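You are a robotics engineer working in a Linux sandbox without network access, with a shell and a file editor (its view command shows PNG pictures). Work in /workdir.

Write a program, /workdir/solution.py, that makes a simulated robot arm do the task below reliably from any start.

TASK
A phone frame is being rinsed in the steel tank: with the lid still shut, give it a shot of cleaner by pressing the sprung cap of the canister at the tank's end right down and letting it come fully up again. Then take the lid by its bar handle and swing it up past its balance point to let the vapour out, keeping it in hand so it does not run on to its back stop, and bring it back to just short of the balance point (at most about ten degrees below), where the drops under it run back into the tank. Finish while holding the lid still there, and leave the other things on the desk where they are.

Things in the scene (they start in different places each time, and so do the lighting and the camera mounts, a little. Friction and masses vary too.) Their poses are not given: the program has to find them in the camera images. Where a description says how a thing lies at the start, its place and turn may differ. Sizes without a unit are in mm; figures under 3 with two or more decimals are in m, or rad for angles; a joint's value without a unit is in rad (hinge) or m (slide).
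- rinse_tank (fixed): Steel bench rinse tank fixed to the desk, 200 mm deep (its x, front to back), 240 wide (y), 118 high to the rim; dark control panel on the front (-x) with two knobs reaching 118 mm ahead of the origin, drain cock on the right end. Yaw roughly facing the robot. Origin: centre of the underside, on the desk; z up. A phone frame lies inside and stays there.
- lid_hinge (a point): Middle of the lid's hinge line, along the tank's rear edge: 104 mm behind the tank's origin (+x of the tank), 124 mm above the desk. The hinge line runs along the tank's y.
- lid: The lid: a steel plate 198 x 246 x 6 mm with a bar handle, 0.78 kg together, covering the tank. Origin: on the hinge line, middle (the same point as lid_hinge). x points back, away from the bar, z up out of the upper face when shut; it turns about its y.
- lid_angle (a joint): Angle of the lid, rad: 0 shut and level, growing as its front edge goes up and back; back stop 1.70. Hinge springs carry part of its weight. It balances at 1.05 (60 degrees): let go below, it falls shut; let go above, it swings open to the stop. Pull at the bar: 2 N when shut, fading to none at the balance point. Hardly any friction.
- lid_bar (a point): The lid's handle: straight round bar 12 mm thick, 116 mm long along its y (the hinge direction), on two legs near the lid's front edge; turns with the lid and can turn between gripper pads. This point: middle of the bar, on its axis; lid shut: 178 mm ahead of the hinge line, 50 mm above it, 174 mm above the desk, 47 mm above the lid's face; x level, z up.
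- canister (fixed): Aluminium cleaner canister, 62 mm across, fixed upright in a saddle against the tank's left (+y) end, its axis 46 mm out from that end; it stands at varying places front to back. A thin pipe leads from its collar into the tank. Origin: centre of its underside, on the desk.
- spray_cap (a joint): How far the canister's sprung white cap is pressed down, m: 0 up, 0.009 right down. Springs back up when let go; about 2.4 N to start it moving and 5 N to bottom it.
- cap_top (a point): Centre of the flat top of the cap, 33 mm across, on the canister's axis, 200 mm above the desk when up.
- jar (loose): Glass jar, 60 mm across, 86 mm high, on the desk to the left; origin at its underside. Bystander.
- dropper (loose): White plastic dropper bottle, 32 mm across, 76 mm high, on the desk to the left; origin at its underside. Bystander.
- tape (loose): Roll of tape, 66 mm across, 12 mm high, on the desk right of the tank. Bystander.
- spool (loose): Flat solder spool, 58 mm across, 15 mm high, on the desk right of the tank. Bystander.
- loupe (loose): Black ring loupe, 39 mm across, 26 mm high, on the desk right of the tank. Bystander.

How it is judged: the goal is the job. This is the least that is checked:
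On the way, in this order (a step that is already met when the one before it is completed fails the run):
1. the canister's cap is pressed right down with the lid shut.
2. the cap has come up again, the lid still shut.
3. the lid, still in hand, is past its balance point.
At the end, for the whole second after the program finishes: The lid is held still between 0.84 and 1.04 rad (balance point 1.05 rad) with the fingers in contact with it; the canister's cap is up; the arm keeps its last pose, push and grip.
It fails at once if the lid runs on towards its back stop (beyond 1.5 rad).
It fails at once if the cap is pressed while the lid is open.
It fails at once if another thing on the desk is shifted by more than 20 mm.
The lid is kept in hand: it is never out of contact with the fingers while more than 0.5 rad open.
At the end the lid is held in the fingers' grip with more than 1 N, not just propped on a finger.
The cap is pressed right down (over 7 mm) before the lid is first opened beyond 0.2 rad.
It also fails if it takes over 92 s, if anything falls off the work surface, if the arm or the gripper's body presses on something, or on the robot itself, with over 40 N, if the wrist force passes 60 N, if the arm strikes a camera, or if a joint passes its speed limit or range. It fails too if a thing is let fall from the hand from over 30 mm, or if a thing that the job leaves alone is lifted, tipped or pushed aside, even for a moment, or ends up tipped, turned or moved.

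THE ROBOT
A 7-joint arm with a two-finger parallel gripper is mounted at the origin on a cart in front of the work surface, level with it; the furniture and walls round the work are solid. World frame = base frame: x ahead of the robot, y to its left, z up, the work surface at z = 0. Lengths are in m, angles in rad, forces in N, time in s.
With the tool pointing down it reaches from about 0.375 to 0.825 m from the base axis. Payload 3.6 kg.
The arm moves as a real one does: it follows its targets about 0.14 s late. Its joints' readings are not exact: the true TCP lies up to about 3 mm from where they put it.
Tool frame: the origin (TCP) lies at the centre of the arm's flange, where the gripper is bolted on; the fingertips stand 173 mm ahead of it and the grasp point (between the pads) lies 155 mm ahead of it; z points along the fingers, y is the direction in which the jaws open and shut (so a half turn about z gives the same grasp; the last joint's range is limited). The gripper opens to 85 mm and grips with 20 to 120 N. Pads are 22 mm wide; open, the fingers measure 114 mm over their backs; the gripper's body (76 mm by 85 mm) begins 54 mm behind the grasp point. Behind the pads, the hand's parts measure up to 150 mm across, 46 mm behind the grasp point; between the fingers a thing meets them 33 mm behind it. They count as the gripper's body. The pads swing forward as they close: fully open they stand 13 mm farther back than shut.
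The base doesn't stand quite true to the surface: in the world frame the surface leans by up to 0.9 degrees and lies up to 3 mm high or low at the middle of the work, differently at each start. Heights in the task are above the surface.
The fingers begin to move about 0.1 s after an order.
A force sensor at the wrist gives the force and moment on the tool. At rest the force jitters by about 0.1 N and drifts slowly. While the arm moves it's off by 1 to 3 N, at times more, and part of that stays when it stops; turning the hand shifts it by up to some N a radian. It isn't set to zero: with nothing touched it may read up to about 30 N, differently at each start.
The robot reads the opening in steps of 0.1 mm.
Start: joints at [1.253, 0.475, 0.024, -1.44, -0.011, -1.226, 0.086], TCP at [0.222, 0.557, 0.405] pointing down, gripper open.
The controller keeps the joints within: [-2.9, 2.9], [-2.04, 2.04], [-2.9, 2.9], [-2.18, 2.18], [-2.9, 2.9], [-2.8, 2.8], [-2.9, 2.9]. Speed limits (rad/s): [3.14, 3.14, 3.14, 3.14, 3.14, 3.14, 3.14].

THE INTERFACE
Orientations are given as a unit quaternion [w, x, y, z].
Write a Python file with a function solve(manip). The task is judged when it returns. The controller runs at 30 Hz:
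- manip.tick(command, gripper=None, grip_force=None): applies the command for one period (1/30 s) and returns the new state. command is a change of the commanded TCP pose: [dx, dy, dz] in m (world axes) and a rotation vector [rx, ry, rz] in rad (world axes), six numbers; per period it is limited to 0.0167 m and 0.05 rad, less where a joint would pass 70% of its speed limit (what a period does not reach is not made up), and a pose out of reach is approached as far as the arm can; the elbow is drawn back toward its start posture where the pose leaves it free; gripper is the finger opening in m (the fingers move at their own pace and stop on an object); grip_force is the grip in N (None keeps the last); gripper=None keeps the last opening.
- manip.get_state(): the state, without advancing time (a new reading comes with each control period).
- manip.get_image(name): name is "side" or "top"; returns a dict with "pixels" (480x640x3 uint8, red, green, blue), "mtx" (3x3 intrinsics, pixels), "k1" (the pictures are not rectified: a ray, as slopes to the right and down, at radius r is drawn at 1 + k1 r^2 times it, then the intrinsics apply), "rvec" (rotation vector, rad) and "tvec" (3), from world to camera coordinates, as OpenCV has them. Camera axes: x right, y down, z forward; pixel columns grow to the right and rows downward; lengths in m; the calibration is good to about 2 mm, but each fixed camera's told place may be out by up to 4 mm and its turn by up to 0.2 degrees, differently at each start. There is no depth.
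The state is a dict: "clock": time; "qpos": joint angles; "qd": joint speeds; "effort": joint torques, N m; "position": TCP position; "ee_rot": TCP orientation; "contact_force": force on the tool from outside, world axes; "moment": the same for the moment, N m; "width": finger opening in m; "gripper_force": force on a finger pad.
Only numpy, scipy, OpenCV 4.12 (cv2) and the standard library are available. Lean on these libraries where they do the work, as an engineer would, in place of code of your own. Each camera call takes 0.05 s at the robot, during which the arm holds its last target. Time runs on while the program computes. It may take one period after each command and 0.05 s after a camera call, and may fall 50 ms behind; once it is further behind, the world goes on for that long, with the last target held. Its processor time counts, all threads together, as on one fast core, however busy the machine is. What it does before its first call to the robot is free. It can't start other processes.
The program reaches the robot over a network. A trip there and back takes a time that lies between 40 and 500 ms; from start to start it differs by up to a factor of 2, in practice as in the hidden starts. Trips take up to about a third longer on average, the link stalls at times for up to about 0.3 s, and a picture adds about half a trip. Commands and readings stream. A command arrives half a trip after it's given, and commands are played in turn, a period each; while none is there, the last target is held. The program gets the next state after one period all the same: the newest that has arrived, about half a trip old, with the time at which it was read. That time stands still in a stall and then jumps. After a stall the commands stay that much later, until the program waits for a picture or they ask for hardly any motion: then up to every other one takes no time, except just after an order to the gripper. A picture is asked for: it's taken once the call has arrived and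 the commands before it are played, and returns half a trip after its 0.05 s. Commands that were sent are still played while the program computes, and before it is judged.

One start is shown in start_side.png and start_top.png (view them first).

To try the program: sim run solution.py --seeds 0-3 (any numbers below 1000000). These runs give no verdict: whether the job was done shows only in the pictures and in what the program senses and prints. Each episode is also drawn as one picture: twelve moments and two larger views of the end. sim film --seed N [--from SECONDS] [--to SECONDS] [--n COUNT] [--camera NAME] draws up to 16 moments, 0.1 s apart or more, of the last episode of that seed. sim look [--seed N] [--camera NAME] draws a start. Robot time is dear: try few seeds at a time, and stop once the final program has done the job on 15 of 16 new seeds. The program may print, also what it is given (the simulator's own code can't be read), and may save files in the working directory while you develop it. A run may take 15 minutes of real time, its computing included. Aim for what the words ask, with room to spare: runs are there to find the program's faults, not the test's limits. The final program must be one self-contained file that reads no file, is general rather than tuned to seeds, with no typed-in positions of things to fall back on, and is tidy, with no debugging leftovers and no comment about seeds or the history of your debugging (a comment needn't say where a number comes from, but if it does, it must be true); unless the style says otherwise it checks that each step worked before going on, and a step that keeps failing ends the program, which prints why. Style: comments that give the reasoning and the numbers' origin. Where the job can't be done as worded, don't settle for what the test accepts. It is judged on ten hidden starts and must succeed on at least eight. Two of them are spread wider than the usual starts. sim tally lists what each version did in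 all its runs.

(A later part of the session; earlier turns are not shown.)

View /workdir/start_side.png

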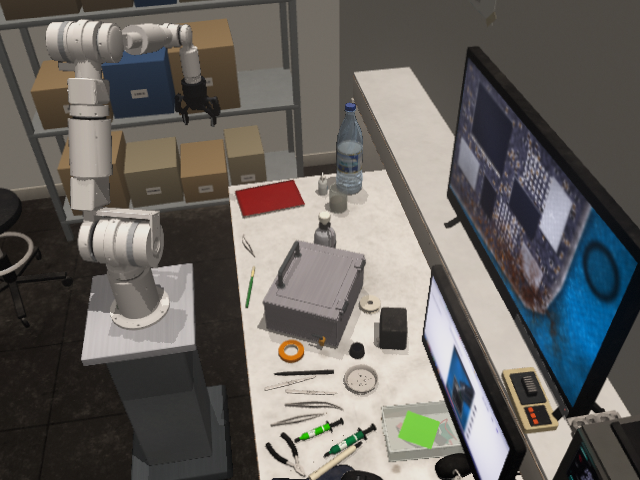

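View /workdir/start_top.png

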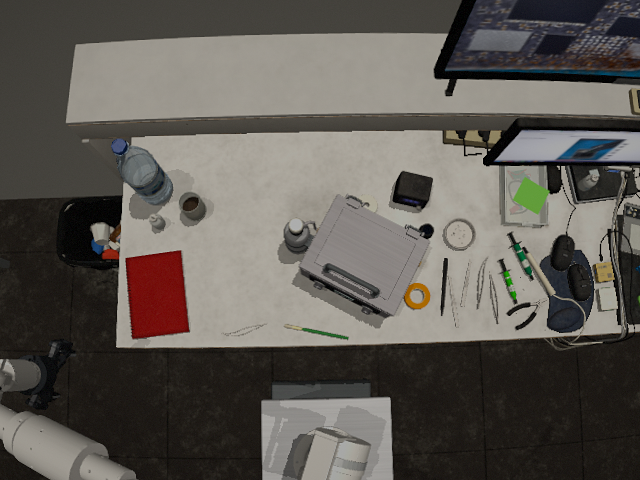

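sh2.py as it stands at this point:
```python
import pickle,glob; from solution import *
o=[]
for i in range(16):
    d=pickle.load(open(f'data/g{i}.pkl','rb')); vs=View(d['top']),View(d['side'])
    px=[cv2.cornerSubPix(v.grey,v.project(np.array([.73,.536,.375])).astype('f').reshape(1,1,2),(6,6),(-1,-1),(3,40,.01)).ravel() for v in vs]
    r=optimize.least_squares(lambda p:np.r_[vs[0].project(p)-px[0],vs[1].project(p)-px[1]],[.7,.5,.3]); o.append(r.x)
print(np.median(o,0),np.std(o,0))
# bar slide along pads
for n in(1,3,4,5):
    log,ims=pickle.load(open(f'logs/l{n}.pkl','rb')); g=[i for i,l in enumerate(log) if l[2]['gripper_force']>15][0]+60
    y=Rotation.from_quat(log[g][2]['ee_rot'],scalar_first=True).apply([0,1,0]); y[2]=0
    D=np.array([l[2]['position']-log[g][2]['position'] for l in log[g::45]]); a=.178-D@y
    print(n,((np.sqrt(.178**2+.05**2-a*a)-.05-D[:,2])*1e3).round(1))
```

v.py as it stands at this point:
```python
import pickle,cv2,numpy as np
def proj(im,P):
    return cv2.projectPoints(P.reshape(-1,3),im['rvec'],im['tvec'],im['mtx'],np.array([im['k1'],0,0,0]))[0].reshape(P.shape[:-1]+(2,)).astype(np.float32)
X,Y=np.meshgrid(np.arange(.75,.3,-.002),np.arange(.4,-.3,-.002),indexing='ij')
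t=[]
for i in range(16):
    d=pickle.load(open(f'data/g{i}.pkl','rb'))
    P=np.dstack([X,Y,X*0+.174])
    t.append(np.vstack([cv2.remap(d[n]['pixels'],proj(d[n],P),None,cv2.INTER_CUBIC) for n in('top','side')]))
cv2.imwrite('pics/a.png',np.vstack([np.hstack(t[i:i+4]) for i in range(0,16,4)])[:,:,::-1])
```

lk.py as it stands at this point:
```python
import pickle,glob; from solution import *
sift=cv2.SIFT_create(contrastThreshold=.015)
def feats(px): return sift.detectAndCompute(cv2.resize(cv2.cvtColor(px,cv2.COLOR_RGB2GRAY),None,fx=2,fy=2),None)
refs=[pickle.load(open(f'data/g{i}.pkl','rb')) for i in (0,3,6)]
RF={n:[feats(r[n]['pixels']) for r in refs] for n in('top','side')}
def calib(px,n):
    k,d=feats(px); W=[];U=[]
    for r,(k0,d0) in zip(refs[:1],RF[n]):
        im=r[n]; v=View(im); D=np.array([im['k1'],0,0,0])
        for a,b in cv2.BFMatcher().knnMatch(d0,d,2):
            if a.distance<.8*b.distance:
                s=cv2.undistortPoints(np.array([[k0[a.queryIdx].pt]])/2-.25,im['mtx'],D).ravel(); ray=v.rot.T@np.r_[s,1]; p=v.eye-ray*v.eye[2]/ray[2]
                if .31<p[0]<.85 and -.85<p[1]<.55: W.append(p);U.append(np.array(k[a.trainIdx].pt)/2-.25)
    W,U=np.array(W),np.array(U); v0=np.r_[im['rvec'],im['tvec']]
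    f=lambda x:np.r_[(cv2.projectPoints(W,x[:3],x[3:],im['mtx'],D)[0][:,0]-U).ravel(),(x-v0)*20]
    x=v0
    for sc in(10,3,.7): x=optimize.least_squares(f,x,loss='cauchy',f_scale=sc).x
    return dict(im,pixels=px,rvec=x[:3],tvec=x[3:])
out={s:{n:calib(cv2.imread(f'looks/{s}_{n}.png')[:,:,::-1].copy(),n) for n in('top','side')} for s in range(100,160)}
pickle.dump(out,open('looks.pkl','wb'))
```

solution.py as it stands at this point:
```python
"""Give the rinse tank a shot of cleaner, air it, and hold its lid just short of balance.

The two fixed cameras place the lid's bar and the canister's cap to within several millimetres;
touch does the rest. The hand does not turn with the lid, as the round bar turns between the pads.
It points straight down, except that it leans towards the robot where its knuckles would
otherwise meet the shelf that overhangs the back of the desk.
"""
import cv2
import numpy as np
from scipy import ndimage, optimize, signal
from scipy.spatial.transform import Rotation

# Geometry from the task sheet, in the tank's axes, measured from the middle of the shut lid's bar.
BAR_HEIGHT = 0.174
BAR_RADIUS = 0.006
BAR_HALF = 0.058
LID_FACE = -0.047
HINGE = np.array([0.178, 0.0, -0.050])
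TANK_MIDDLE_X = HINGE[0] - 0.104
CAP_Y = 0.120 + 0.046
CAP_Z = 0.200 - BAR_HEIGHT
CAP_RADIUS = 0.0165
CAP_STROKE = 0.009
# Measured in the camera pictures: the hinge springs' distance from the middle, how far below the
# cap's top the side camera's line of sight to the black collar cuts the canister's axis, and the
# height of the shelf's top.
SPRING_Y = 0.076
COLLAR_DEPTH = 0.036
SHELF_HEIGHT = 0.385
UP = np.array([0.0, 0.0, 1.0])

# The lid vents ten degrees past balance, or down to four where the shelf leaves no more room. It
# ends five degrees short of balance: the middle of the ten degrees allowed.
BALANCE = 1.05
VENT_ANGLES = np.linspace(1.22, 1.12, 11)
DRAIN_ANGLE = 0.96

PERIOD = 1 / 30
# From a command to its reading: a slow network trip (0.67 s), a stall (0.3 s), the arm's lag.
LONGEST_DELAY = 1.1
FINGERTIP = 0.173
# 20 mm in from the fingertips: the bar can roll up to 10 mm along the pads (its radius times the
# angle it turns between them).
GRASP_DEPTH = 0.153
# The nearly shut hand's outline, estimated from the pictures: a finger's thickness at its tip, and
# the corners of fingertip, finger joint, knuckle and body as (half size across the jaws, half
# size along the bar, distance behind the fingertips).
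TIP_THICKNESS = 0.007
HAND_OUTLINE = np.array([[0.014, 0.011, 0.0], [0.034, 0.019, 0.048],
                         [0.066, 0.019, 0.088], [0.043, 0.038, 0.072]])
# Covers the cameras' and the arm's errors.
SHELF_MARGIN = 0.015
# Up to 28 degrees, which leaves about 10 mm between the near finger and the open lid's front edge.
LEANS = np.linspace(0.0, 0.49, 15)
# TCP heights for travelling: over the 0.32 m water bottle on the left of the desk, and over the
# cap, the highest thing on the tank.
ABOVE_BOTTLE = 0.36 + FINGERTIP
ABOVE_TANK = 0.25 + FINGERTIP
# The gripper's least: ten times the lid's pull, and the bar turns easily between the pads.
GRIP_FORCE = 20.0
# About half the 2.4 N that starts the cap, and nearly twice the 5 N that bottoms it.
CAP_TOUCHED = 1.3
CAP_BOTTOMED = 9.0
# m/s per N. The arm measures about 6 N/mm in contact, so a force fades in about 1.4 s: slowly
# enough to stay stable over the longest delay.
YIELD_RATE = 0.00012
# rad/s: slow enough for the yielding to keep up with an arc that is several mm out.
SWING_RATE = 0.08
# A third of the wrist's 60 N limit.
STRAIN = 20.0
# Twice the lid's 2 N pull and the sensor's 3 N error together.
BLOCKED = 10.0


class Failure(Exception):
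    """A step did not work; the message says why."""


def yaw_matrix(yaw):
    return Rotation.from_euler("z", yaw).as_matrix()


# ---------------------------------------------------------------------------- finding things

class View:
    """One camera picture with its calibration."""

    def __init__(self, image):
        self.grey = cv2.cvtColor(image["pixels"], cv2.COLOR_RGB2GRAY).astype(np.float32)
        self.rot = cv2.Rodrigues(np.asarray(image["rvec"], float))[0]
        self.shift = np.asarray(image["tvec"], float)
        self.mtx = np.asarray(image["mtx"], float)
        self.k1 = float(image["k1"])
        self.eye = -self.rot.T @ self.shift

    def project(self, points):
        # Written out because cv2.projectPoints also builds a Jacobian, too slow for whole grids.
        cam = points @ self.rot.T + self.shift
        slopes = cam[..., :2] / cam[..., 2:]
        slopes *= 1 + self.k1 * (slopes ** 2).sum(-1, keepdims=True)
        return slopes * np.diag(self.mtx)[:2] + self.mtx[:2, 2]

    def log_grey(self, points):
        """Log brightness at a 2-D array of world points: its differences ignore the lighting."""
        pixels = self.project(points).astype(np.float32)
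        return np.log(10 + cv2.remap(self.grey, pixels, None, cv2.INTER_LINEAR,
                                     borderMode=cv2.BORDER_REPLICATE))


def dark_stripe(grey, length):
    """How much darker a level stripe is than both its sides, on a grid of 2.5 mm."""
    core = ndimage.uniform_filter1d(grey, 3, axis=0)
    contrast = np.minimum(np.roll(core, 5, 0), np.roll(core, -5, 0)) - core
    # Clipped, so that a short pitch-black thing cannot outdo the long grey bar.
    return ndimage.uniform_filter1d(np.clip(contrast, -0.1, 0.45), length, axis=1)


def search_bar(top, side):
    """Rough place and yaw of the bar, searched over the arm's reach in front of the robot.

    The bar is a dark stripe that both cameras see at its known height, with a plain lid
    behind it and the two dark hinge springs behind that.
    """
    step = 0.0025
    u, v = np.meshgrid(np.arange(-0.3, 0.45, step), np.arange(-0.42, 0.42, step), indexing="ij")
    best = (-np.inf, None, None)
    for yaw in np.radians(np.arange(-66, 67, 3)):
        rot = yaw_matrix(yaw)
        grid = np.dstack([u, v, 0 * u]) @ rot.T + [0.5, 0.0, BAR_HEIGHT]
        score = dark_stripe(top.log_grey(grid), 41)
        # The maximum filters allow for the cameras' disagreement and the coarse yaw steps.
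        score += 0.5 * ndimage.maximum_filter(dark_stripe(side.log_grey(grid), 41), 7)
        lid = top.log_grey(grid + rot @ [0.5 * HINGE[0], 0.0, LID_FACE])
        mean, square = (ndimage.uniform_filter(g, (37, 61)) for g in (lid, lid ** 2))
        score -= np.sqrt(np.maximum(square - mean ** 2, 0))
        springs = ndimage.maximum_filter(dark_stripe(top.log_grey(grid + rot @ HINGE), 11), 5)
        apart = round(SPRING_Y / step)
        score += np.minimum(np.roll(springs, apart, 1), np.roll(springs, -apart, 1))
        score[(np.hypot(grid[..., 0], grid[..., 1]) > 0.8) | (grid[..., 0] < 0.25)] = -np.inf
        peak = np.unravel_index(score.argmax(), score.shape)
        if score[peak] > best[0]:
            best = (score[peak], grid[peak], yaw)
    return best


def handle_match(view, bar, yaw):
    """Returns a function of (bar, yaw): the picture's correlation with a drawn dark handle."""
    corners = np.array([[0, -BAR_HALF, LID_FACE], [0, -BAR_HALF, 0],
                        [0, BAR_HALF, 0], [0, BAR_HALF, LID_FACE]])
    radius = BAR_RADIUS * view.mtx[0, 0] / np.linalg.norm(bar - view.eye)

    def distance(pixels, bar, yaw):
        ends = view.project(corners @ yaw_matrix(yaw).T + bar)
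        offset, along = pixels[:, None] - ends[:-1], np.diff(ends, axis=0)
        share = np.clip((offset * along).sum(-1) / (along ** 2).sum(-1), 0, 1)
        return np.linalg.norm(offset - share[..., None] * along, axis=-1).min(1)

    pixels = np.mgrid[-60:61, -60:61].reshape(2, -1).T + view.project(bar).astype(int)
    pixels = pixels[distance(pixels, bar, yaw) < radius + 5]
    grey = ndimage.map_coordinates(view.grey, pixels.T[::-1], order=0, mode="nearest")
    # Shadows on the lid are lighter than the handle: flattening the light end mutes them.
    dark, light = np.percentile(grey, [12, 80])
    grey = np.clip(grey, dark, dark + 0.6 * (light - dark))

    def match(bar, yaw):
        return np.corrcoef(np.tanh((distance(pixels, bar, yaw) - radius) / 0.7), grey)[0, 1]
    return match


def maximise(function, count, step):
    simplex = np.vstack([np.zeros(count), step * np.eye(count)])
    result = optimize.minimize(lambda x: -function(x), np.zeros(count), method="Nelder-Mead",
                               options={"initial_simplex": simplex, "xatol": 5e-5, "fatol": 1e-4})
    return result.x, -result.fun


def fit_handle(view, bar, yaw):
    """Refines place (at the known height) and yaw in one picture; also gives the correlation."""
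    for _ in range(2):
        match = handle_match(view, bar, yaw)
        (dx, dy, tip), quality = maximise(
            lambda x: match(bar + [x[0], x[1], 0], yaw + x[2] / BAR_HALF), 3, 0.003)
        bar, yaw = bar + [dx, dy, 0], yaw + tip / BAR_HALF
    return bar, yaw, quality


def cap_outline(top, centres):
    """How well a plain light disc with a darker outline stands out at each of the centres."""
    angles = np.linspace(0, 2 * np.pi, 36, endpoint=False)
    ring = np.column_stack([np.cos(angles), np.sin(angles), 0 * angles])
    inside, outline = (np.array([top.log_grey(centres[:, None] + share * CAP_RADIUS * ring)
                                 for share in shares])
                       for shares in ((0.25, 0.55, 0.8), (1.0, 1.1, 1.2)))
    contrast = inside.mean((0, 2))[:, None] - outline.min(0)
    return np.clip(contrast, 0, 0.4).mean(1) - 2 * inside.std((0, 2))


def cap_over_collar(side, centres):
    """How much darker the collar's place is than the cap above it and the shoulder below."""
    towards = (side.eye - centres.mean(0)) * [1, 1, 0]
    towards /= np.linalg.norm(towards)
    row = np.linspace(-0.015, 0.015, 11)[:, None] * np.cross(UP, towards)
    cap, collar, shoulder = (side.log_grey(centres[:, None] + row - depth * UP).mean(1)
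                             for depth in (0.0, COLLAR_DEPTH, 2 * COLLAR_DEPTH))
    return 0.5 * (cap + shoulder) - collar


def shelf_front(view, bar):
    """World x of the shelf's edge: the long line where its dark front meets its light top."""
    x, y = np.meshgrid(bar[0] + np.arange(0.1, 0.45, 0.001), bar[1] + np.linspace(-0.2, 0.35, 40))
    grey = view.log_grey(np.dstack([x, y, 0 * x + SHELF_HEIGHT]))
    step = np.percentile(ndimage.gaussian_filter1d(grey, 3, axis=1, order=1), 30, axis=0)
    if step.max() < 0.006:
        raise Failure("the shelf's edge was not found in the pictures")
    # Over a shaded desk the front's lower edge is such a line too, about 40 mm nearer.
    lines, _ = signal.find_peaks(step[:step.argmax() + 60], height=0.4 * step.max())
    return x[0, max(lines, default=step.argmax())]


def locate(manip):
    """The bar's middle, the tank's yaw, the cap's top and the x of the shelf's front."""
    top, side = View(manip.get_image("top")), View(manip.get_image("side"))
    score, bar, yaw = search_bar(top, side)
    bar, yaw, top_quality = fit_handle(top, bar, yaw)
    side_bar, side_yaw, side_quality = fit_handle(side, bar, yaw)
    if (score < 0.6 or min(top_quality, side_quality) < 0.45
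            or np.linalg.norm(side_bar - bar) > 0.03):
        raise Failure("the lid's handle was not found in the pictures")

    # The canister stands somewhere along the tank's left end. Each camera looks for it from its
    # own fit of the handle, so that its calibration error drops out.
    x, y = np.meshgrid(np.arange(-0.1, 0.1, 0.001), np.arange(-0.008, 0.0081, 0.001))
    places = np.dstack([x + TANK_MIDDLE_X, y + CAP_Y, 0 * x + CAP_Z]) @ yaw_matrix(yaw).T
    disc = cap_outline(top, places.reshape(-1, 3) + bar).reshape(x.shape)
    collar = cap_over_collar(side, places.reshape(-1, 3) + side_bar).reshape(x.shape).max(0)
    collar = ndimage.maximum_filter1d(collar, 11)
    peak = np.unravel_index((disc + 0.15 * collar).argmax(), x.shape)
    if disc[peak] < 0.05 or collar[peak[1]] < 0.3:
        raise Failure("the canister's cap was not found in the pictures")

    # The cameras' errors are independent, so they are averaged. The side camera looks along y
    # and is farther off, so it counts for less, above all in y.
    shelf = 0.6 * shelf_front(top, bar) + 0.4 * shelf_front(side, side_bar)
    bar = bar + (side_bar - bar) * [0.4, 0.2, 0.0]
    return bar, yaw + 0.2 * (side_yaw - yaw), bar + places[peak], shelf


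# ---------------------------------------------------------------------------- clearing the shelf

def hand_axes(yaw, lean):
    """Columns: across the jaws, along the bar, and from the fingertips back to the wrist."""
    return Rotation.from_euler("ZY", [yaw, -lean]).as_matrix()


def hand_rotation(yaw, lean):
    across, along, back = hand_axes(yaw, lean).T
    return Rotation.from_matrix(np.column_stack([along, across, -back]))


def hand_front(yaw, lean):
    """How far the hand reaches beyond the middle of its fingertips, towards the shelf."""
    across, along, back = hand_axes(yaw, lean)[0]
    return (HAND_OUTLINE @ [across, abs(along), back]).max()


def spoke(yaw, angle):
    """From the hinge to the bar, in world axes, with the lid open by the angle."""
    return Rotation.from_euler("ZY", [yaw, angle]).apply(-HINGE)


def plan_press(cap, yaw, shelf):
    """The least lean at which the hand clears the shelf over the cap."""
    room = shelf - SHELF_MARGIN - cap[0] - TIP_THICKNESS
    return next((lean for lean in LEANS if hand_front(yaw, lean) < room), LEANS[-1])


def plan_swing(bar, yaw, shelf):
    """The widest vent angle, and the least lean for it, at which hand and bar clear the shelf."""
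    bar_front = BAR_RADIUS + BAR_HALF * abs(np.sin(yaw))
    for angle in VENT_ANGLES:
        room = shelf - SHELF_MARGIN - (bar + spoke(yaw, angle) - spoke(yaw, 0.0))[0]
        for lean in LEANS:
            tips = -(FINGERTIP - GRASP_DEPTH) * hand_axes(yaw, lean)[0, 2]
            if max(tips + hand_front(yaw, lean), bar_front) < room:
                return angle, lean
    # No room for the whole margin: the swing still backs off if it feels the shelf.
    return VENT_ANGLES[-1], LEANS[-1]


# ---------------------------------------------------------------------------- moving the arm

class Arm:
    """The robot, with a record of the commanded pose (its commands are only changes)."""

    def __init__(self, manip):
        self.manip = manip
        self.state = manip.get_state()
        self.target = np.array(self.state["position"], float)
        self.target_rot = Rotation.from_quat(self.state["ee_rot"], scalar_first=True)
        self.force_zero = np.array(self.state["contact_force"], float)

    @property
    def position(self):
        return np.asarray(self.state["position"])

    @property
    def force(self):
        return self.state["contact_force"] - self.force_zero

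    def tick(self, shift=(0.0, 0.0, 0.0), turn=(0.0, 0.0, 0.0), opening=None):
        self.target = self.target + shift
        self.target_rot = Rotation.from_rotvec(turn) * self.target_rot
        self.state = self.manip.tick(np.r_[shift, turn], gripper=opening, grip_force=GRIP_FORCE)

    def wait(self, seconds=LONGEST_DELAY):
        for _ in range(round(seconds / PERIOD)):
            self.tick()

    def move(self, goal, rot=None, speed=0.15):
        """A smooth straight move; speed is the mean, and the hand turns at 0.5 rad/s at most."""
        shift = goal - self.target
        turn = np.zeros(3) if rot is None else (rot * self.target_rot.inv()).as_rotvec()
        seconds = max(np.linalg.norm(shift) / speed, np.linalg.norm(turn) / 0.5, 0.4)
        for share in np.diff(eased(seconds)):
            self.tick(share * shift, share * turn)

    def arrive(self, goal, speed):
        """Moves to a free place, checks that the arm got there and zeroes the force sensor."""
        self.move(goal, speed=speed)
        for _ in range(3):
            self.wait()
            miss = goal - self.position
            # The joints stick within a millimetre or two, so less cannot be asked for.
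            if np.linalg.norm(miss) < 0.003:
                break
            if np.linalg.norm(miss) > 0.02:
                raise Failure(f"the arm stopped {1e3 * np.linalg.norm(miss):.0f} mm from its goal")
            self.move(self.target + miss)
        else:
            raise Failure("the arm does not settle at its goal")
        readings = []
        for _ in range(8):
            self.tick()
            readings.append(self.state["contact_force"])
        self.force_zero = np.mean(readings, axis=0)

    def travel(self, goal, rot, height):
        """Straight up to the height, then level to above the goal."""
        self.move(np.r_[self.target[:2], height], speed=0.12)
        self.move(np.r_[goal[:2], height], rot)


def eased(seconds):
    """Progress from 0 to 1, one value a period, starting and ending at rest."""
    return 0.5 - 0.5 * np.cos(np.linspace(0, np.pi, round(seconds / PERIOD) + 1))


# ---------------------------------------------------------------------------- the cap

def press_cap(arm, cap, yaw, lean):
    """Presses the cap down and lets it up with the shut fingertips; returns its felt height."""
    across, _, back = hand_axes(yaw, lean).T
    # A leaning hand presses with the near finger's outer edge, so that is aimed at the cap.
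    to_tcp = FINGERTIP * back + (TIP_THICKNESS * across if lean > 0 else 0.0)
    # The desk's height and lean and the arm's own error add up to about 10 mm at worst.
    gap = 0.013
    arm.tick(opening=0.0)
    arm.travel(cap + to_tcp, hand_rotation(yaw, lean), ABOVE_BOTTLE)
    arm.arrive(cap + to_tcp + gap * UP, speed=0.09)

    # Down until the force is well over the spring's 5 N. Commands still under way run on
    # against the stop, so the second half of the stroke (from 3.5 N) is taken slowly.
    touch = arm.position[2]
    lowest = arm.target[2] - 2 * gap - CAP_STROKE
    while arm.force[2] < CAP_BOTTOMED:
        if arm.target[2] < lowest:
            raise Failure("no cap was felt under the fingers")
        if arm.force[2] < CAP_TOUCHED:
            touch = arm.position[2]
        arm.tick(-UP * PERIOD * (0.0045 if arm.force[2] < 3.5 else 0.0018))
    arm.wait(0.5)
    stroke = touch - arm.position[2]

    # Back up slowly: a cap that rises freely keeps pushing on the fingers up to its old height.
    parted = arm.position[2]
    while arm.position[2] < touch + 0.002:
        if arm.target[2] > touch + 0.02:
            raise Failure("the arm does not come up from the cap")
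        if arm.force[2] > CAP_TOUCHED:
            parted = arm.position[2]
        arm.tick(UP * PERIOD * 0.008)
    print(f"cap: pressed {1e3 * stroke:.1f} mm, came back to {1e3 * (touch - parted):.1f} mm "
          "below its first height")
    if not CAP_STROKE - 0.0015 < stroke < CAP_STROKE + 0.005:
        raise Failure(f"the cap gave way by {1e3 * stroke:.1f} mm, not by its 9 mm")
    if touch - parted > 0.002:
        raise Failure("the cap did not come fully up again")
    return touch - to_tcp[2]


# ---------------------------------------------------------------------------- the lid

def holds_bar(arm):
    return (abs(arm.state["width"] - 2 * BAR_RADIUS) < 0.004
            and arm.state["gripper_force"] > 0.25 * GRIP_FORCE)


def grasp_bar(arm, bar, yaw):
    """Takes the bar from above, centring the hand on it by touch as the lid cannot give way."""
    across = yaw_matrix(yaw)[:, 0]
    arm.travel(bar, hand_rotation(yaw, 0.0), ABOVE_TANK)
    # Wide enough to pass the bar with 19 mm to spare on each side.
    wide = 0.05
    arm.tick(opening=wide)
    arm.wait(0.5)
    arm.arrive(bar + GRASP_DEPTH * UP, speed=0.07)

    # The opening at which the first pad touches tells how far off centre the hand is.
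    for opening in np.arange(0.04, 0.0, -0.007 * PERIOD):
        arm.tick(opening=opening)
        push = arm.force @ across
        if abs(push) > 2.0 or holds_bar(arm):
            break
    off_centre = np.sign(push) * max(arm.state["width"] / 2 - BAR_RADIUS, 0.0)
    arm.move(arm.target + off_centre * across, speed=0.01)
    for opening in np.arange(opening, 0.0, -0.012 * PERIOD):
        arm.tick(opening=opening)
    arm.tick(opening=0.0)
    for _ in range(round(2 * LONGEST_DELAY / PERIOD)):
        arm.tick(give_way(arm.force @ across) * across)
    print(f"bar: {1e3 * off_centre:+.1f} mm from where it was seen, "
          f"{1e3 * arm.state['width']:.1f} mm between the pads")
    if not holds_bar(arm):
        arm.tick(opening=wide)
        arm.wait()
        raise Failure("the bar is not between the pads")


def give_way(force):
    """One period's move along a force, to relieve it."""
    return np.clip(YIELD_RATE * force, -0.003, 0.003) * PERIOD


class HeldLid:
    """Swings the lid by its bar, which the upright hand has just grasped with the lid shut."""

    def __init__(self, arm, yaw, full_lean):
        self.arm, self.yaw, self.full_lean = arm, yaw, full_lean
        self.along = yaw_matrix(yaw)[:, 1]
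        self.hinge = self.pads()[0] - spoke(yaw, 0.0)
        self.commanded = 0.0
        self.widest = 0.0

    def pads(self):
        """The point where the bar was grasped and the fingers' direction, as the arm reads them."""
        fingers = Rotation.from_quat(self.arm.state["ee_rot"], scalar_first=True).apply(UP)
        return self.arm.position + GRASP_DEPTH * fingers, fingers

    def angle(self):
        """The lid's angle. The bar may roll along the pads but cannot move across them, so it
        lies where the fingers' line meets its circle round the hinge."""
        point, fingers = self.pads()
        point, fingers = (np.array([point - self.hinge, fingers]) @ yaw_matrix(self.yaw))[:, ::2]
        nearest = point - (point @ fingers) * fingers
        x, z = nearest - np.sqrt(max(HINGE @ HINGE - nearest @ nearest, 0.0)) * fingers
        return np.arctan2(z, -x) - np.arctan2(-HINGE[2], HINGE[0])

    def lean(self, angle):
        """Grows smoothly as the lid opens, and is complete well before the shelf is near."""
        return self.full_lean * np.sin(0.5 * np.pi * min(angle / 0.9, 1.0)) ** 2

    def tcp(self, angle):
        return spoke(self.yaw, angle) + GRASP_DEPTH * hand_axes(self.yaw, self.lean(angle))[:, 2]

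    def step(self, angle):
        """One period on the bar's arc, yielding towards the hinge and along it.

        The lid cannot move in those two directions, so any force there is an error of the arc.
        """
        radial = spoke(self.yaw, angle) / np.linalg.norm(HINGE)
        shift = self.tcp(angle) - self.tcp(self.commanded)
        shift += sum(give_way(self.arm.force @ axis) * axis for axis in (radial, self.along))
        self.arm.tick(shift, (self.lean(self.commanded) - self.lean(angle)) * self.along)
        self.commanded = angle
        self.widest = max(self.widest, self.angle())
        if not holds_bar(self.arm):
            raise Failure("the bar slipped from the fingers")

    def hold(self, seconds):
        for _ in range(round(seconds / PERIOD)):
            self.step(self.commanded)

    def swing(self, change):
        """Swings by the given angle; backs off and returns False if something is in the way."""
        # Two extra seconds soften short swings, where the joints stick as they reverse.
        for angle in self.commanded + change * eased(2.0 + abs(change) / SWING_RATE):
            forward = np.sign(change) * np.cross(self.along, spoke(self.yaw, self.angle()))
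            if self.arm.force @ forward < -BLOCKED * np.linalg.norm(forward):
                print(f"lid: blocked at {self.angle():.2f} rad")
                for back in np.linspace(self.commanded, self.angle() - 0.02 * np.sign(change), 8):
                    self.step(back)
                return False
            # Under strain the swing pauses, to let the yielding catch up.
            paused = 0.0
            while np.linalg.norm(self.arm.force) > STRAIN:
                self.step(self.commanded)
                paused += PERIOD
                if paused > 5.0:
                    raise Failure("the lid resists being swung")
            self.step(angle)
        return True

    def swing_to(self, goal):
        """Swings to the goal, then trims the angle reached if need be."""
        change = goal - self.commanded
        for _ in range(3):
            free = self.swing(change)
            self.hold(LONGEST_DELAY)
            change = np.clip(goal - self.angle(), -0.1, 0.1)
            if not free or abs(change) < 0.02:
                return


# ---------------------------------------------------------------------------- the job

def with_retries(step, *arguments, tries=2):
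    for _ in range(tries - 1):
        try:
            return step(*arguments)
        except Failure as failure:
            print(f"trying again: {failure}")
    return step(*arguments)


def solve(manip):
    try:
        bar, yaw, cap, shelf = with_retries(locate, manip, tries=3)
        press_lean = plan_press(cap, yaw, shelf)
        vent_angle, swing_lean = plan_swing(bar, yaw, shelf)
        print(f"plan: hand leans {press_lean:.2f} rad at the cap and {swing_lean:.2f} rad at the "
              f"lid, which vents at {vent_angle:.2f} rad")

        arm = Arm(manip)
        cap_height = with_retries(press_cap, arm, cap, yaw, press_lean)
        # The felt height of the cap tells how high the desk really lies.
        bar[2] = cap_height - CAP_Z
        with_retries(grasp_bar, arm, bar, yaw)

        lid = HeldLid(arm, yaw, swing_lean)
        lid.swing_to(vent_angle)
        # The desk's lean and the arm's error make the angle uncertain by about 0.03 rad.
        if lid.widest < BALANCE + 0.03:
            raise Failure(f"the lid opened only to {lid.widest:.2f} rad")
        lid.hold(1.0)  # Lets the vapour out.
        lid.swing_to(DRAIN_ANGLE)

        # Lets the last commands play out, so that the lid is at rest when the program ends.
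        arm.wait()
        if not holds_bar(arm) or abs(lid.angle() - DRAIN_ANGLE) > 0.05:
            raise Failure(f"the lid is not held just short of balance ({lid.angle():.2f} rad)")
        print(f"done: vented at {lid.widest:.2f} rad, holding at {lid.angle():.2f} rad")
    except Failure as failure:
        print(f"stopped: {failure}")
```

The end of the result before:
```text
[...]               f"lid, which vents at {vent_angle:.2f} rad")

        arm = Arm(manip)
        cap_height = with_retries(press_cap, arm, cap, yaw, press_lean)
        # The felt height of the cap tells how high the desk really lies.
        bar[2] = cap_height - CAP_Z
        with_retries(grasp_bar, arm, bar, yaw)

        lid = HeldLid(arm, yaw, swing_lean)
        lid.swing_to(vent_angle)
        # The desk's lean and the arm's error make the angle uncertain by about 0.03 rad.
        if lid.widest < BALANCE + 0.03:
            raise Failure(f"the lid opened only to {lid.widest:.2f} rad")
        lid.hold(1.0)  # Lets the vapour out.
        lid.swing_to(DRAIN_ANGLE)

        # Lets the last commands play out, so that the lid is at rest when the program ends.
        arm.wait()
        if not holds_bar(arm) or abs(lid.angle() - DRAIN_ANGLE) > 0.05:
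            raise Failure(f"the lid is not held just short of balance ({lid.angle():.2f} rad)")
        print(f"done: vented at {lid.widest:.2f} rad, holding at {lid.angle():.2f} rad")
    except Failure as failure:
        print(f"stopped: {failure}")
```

```bash
cd /workdir; python3 - <<'E'
import pickle,numpy as np
for n in range(1,10):
    log,_=pickle.load(open(f'logs/l{n}.pkl','rb')); G=np.array([l[2]['gripper_force'] for l in log]); F=np.array([l[2]['contact_force'][2] for l in log]); c=np.array([l[0][2] for l in log])
    s=np.where(np.isclose(c,-.0045/30))[0][0]; z=F[s-8:s].mean(); t=np.argmax(G>.1); e=t+np.argmax(G[t:]<.01)
    print(n,'before %.2f..%.2f'%((F[s:t]-z).min(),(F[s:t]-z).max()),'first',(F[t+1:t+4]-z).round(1),G[t+1:t+4].round(1),'leaving',(F[e-4:e-1]-z).round(1),'after',(F[e+1:e+7]-z).max().round(2),'gap mm %.1f'%(1e3*(log[s][2]['position'][2]-log[t][2]['position'][2])))
E
python3 - <<'E'
s=open('/workdir/solution.py').read()
s=s.replace('speed is the mean, and the hand turns at 0.5 rad/s at most.','its mean speed and mean turn rate (0.5 rad/s) are limited.')
open('/workdir/solution.py','w').write(s)
E
```

```text
1 before -0.48..0.42 first [2.4 2.5 2.1] [1.1 1.1 1.2] leaving [2.4 2.3 2.4] after -0.06 gap mm 12.3
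2 before -0.34..0.54 first [2.4 2.4 2.4] [1.2 1.3 1.3] leaving [ 2.5  2.  -0.4] after -0.05 gap mm 10.9
3 before -0.34..0.43 first [2.3 2.6 2.1] [1.1 1.1 1.2] leaving [2.4 2.3 2.3] after 0.45 gap mm 14.8
4 before -0.36..0.65 first [1.9 2.4 2.4] [0.8 1.1 1.1] leaving [2.7 2.6 2.5] after 0.07 gap mm 14.6
5 before -0.35..0.49 first [2.2 1.9 2.2] [1.2 1.2 1.2] leaving [2.7 2.4 0.4] after 0.16 gap mm 14.6
6 before -0.58..0.20 first [2.1 2.1 2.1] [1.1 1.1 1.2] leaving [2.4 2.1 2. ] after -0.3 gap mm 11.1
7 before -0.26..0.60 first [2.1 2.3 2.5] [0.9 1.1 1.1] leaving [2.3 1.2 1.6] after 0.14 gap mm 14.5
8 before -0.56..0.25 first [1.3 1.4 1.8] [0.7 0.9 1.1] leaving [ 0.3 -0.2 -0.2] after -0.05 gap mm 14.8
9 before -0.58..0.20 first [2.1 2.1 2.1] [1.1 1.1 1.2] leaving [2.4 2.1 2. ] after -0.3 gap mm 11.1
```

```bash
cd /workdir; sim run solution.py --seeds 2000-2003; sim run solution.py --seeds 2004-2007
```

```text
seed 2000: ran (63.54 s, 1.53 s of it while the program computed)
  peaks (forces smoothed over 0.04 s; joint_speed as a share of its limit): {'wrist_N': 19.96, 'joint_speed': 0.18}
  printed:
    plan: hand leans 0.00 rad at the cap and 0.00 rad at the lid, which vents at 1.22 rad
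    cap: pressed 9.5 mm, came back to 0.3 mm below its first height
    bar: +1.0 mm from where it was seen, 11.3 mm between the pads
    done: vented at 1.21 rad, holding at 0.94 rad
seed 2001: ran (60.78 s, 1.48 s of it while the program computed)
  peaks (forces smoothed over 0.04 s; joint_speed as a share of its limit): {'wrist_N': 17.06, 'joint_speed': 0.27}
  printed:
    plan: hand leans 0.00 rad at the cap and 0.00 rad at the lid, which vents at 1.22 rad
    cap: pressed 9.4 mm, came back to 0.5 mm below its first height
    bar: -2.8 mm from where it was seen, 11.3 mm between the pads
    done: vented at 1.21 rad, holding at 0.95 rad
seed 2002: ran (63.18 s, 1.62 s of it while the program computed)
  peaks (forces smoothed over 0.04 s; joint_speed as a share of its limit): {'wrist_N': 14.82, 'joint_speed': 0.16}
  printed:
    plan: hand leans 0.00 rad at the cap and 0.00 rad at the lid, which vents at 1.22 rad
    cap: pressed 9.4 mm, came back to 0.4 mm below its first height
    bar: +1.3 mm from where it was seen, 11.3 mm between the pads
    done: vented at 1.21 rad, holding at 0.95 rad
seed 2003: ran (61.93 s, 1.62 s of it while the program computed)
  peaks (forces smoothed over 0.04 s; joint_speed as a share of its limit): {'wrist_N': 21.72, 'joint_speed': 0.17}
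  printed:
    plan: hand leans 0.00 rad at the cap and 0.00 rad at the lid, which vents at 1.22 rad
    cap: pressed 9.3 mm, came back to 0.2 mm below its first height
    bar: +2.0 mm from where it was seen, 11.3 mm between the pads
    done: vented at 1.21 rad, holding at 0.94 rad
seed 2000 drawn, picture: /workdir/pics/film_30_2000.png
seed 2001 drawn, picture: /workdir/pics/film_30_2001.png
seed 2002 drawn, picture: /workdir/pics/film_30_2002.png
seed 2003 drawn, picture: /workdir/pics/film_30_2003.png
4 run
seed 2004: ran (62.53 s, 1.59 s of it while the program computed)
  peaks (forces smoothed over 0.04 s; joint_speed as a share of its limit): {'wrist_N': 14.26, 'joint_speed': 0.19}
  printed:
    plan: hand leans 0.00 rad at the cap and 0.00 rad at the lid, which vents at 1.22 rad
    cap: pressed 9.3 mm, came back to 0.3 mm below its first height
    bar: -0.0 mm from where it was seen, 11.3 mm between the pads
    done: vented at 1.21 rad, holding at 0.95 rad
seed 2005: ran (60.45 s, 1.82 s of it while the program computed)
  peaks (forces smoothed over 0.04 s; joint_speed as a share of its limit): {'wrist_N': 14.57, 'joint_speed': 0.28}
  printed:
    plan: hand leans 0.00 rad at the cap and 0.00 rad at the lid, which vents at 1.22 rad
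    cap: pressed 9.3 mm, came back to 0.2 mm below its first height
    bar: +0.0 mm from where it was seen, 11.3 mm between the pads
    done: vented at 1.21 rad, holding at 0.94 rad
seed 2006: ran (63.66 s, 1.67 s of it while the program computed)
  peaks (forces smoothed over 0.04 s; joint_speed as a share of its limit): {'wrist_N': 14.56, 'joint_speed': 0.27}
  printed:
    plan: hand leans 0.00 rad at the cap and 0.00 rad at the lid, which vents at 1.22 rad
    cap: pressed 9.2 mm, came back to 0.1 mm below its first height
    bar: -4.0 mm from where it was seen, 11.3 mm between the pads
    done: vented at 1.21 rad, holding at 0.96 rad
seed 2007: ran (62.78 s, 1.75 s of it while the program computed)
  peaks (forces smoothed over 0.04 s; joint_speed as a share of its limit): {'wrist_N': 15.01, 'joint_speed': 0.14}
  printed:
    plan: hand leans 0.00 rad at the cap and 0.00 rad at the lid, which vents at 1.22 rad
    cap: pressed 9.3 mm, came back to 0.5 mm below its first height
    bar: -0.3 mm from where it was seen, 11.3 mm between the pads
    done: vented at 1.21 rad, holding at 0.95 rad
seed 2004 drawn, picture: /workdir/pics/film_34_2004.png
seed 2005 drawn, picture: /workdir/pics/film_34_2005.png
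seed 2006 drawn, picture: /workdir/pics/film_34_2006.png
seed 2007 drawn, picture: /workdir/pics/film_34_2007.png
4 run
```

```bash
cd /workdir; sim run solution.py --seeds 2008-2011 | grep -v drawn; sim run solution.py --seeds 2012-2015 | grep -v drawn; sim tally; python3 - <<'E'
import cv2,glob,numpy as np
t=[]
for s in range(2000,2016):
    im=cv2.imread(glob.glob(f'pics/film_*_{s}.png')[0])[760:1060,800:1040]; im=cv2.resize(im,None,fx=1.5,fy=1.5,interpolation=cv2.INTER_CUBIC); cv2.putText(im,str(s),(5,20),0,.7,(0,255,255),2); t.append(im)
cv2.imwrite('pics/a.png',np.vstack([np.hstack(t[i:i+4]) for i in range(0,16,4)]))
E
```

View /workdir/pics/a.png

```text
seed 2008: ran (63.64 s, 1.65 s of it while the program computed)
  peaks (forces smoothed over 0.04 s; joint_speed as a share of its limit): {'wrist_N': 15.85, 'joint_speed': 0.19}
  printed:
    plan: hand leans 0.00 rad at the cap and 0.00 rad at the lid, which vents at 1.22 rad
    cap: pressed 9.4 mm, came back to 0.7 mm below its first height
    bar: +1.0 mm from where it was seen, 11.3 mm between the pads
    done: vented at 1.22 rad, holding at 0.95 rad
seed 2009: ran (63.01 s, 1.56 s of it while the program computed)
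  peaks (forces smoothed over 0.04 s; joint_speed as a share of its limit): {'wrist_N': 17.07, 'joint_speed': 0.18}
  printed:
    plan: hand leans 0.00 rad at the cap and 0.00 rad at the lid, which vents at 1.22 rad
    cap: pressed 9.3 mm, came back to 0.3 mm below its first height
    bar: +0.0 mm from where it was seen, 11.3 mm between the pads
    done: vented at 1.22 rad, holding at 0.95 rad
seed 2010: ran (63.47 s, 1.73 s of it while the program computed)
  peaks (forces smoothed over 0.04 s; joint_speed as a share of its limit): {'wrist_N': 15.57, 'joint_speed': 0.29}
  printed:
    plan: hand leans 0.00 rad at the cap and 0.00 rad at the lid, which vents at 1.22 rad
    cap: pressed 9.3 mm, came back to 0.2 mm below its first height
    bar: +1.6 mm from where it was seen, 11.3 mm between the pads
    done: vented at 1.20 rad, holding at 0.94 rad
seed 2011: ran (62.22 s, 1.68 s of it while the program computed)
  peaks (forces smoothed over 0.04 s; joint_speed as a share of its limit): {'wrist_N': 19.23, 'joint_speed': 0.24}
  printed:
    plan: hand leans 0.00 rad at the cap and 0.00 rad at the lid, which vents at 1.22 rad
    cap: pressed 9.2 mm, came back to 0.1 mm below its first height
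    bar: +0.1 mm from where it was seen, 11.3 mm between the pads
    done: vented at 1.21 rad, holding at 0.95 rad
4 run
seed 2012: ran (64.78 s, 1.62 s of it while the program computed)
  peaks (forces smoothed over 0.04 s; joint_speed as a share of its limit): {'wrist_N': 24.53, 'joint_speed': 0.28}
  printed:
    plan: hand leans 0.00 rad at the cap and 0.00 rad at the lid, which vents at 1.22 rad
    cap: pressed 9.5 mm, came back to 0.2 mm below its first height
    bar: +0.0 mm from where it was seen, 11.3 mm between the pads
    done: vented at 1.21 rad, holding at 0.95 rad
seed 2013: ran (62.9 s, 1.61 s of it while the program computed)
  peaks (forces smoothed over 0.04 s; joint_speed as a share of its limit): {'wrist_N': 17.3, 'joint_speed': 0.17}
  printed:
    plan: hand leans 0.00 rad at the cap and 0.00 rad at the lid, which vents at 1.22 rad
    cap: pressed 9.4 mm, came back to 0.3 mm below its first height
    bar: -1.4 mm from where it was seen, 11.3 mm between the pads
    done: vented at 1.22 rad, holding at 0.95 rad
seed 2014: ran (62.13 s, 1.67 s of it while the program computed)
  peaks (forces smoothed over 0.04 s; joint_speed as a share of its limit): {'wrist_N': 20.55, 'joint_speed': 0.21}
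  printed:
    plan: hand leans 0.00 rad at the cap and 0.00 rad at the lid, which vents at 1.22 rad
    cap: pressed 9.3 mm, came back to 0.4 mm below its first height
    bar: +0.5 mm from where it was seen, 11.3 mm between the pads
    done: vented at 1.21 rad, holding at 0.95 rad
seed 2015: ran (63.96 s, 1.6 s of it while the program computed)
  peaks (forces smoothed over 0.04 s; joint_speed as a share of its limit): {'wrist_N': 17.36, 'joint_speed': 0.33}
  printed:
    plan: hand leans 0.00 rad at the cap and 0.00 rad at the lid, which vents at 1.22 rad
    cap: pressed 9.3 mm, came back to 0.1 mm below its first height
    bar: -0.3 mm from where it was seen, 11.3 mm between the pads
    done: vented at 1.22 rad, holding at 0.95 rad
4 run
version 1, grab.py: 4 runs, on seeds 0-3; peak wrist force 0 N, highest fall 0 mm, largest shift of a thing to be left alone 0 mm
version 2, grab.py: 12 runs, on seeds 4-15; peak wrist force 0 N, highest fall 0 mm, largest shift of a thing to be left alone 0 mm
version 3, dev.py: 1 runs, on seeds 0; peak wrist force 21 N, highest fall 0 mm, largest shift of a thing to be left alone 0 mm
version 4, dev.py: 1 runs, on seeds 1; peak wrist force 15 N, highest fall 0 mm, largest shift of a thing to be left alone 0 mm
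version 5, dev.py: 4 runs, on seeds 20-23; peak wrist force 42 N, highest fall 0 mm, largest shift of a thing to be left alone 0 mm
version 6, dev.py: 3 runs, on seeds 23,100,159; peak wrist force 17 N, highest fall 0 mm, largest shift of a thing to be left alone 0 mm
version 7, dev.py: 1 runs, on seeds 23; peak wrist force 19 N, highest fall 0 mm, largest shift of a thing to be left alone 0 mm
version 8, solution.py as it stands: 16 runs, on seeds 2000-2015; peak wrist force 24 N, highest fall 0 mm, largest shift of a thing to be left alone 0 mm
```

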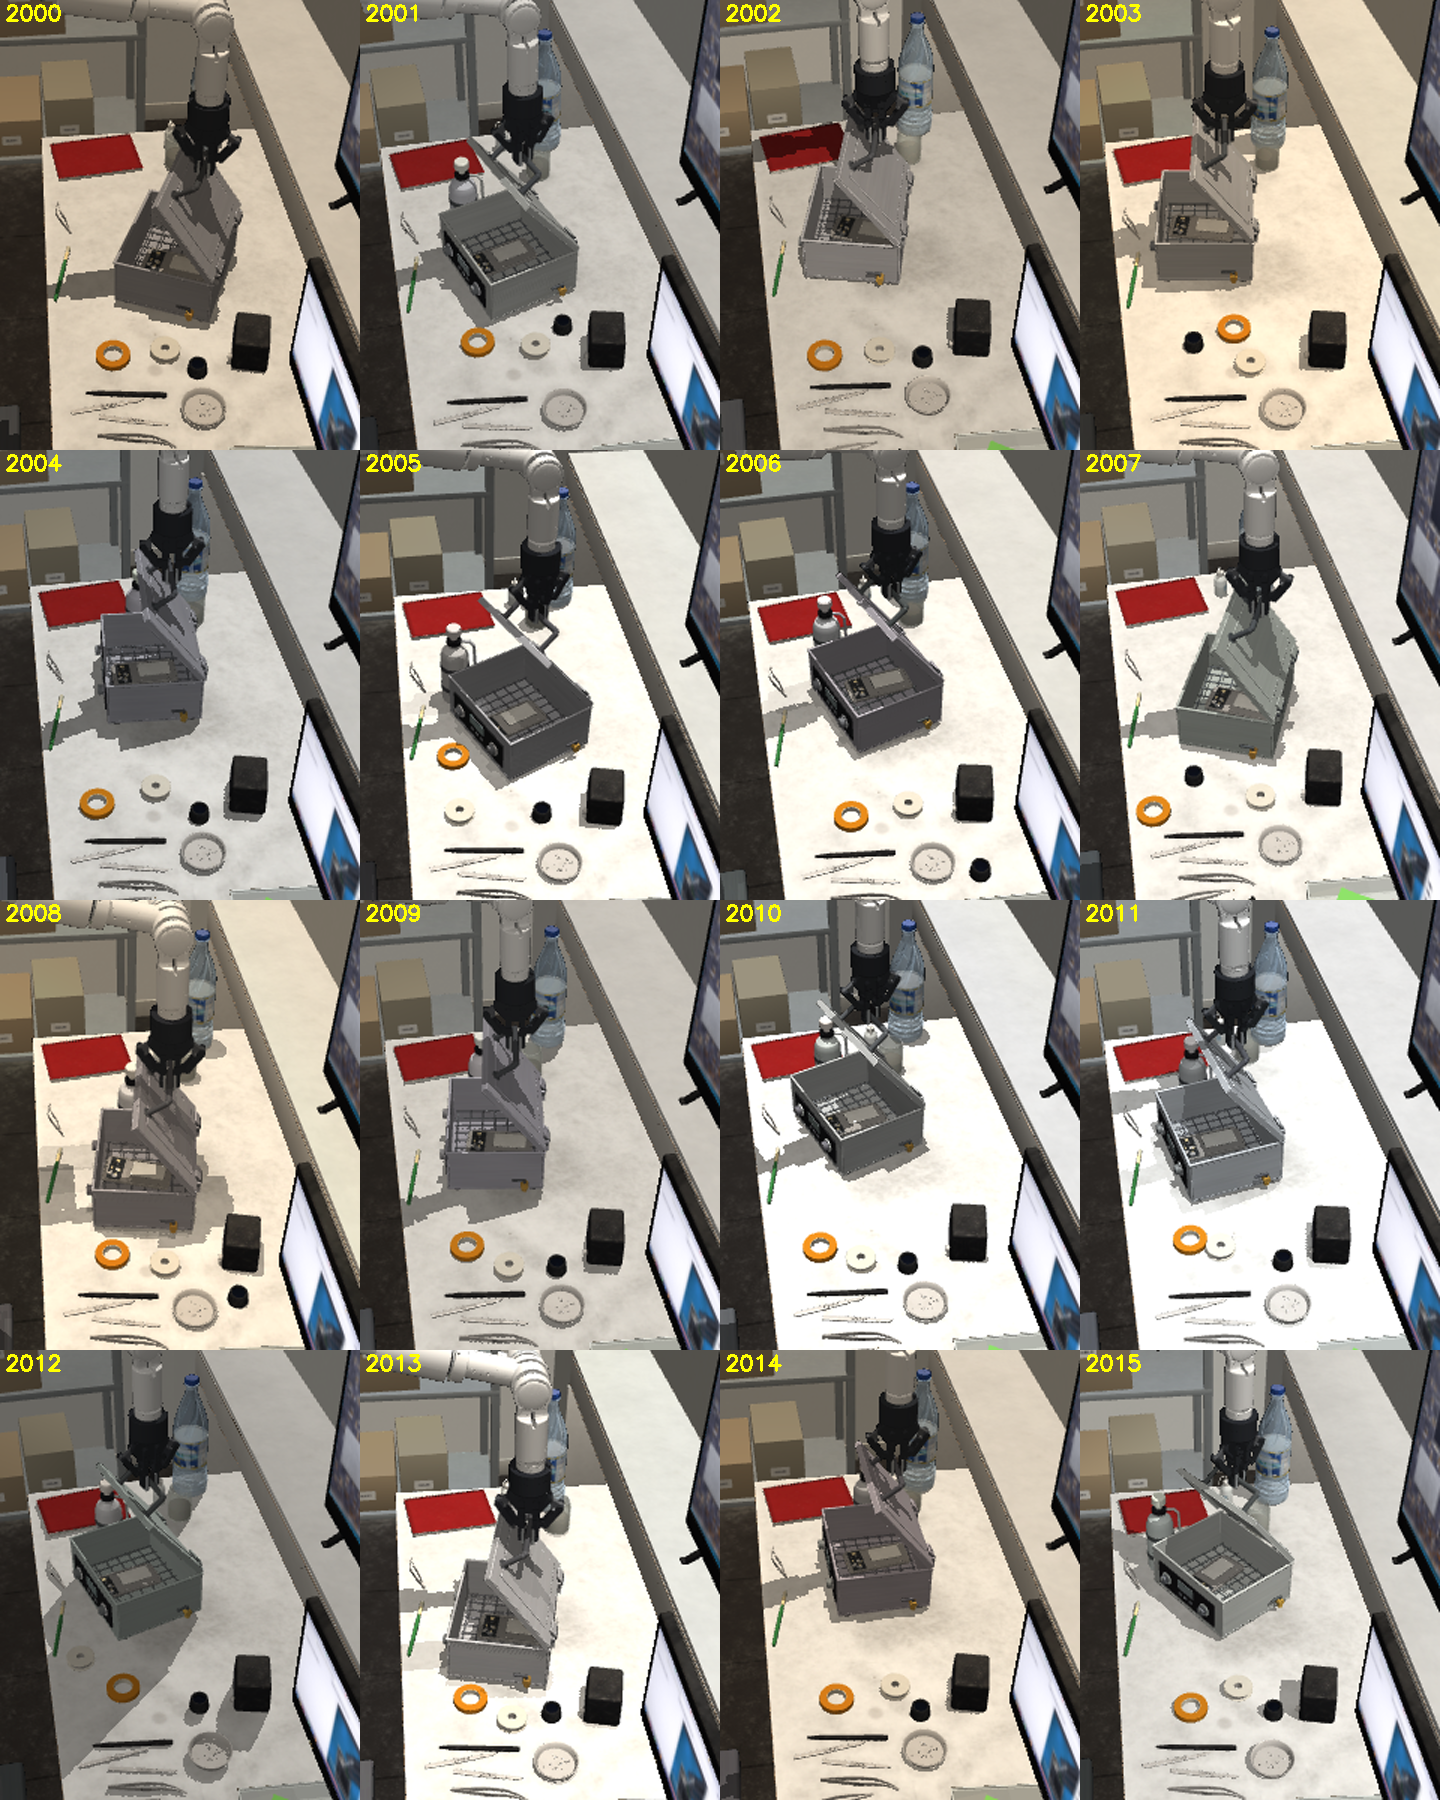

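```bash
cd /workdir; for s in $(seq 2000 2015); do for c in top side; do f=$(sim look --seed $s --camera $c | awk '{print $2}'); mv $f looks/${s}_$c.png; done; done
sed -e 's/range(100,160)/range(2000,2016)/' -e 's/looks.pkl/looks2.pkl/' lk.py > lk4.py; python3 lk4.py; sed -e 's/looks.pkl/looks2.pkl/' -e '/^for i in range(16)/d' lk3.py > lk5.py; python3 lk5.py | cut -c1-72
```

```text
[[2003.       0.41    -9.902    0.539    0.719    0.       1.22     0.  
 [2002.       0.419  -15.57     0.538    0.717    0.       1.22     0.  
 [2011.       0.423    9.638    0.468    0.719    0.       1.22     0.  
 [2012.       0.424   16.923    0.462    0.721    0.       1.22     0.  
 [2009.       0.424   -9.011    0.494    0.719    0.       1.22     0.  
 [2013.       0.426  -14.102    0.553    0.72     0.       1.22     0.  
 [2008.       0.431   -9.241    0.493    0.719    0.       1.22     0.  
 [2010.       0.44    19.081    0.471    0.717    0.       1.22     0.  
 [2001.       0.447   17.445    0.448    0.716    0.       1.22     0.  
 [2004.       0.455   -3.842    0.529    0.722    0.       1.22     0.  
 [2006.       0.455   17.326    0.447    0.717    0.       1.22     0.  
 [2015.       0.459   33.2      0.393    0.721    0.       1.22     0.  
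 [2014.       0.459    2.395    0.539    0.72     0.       1.22     0.  
 [2005.       0.463   25.092    0.407    0.721    0.       1.22     0.  
 [2007.       0.471  -23.101    0.574    0.722    0.       1.22     0.  
 [2000.       0.49   -23.958    0.626    0.721    0.       1.22     0.03
```

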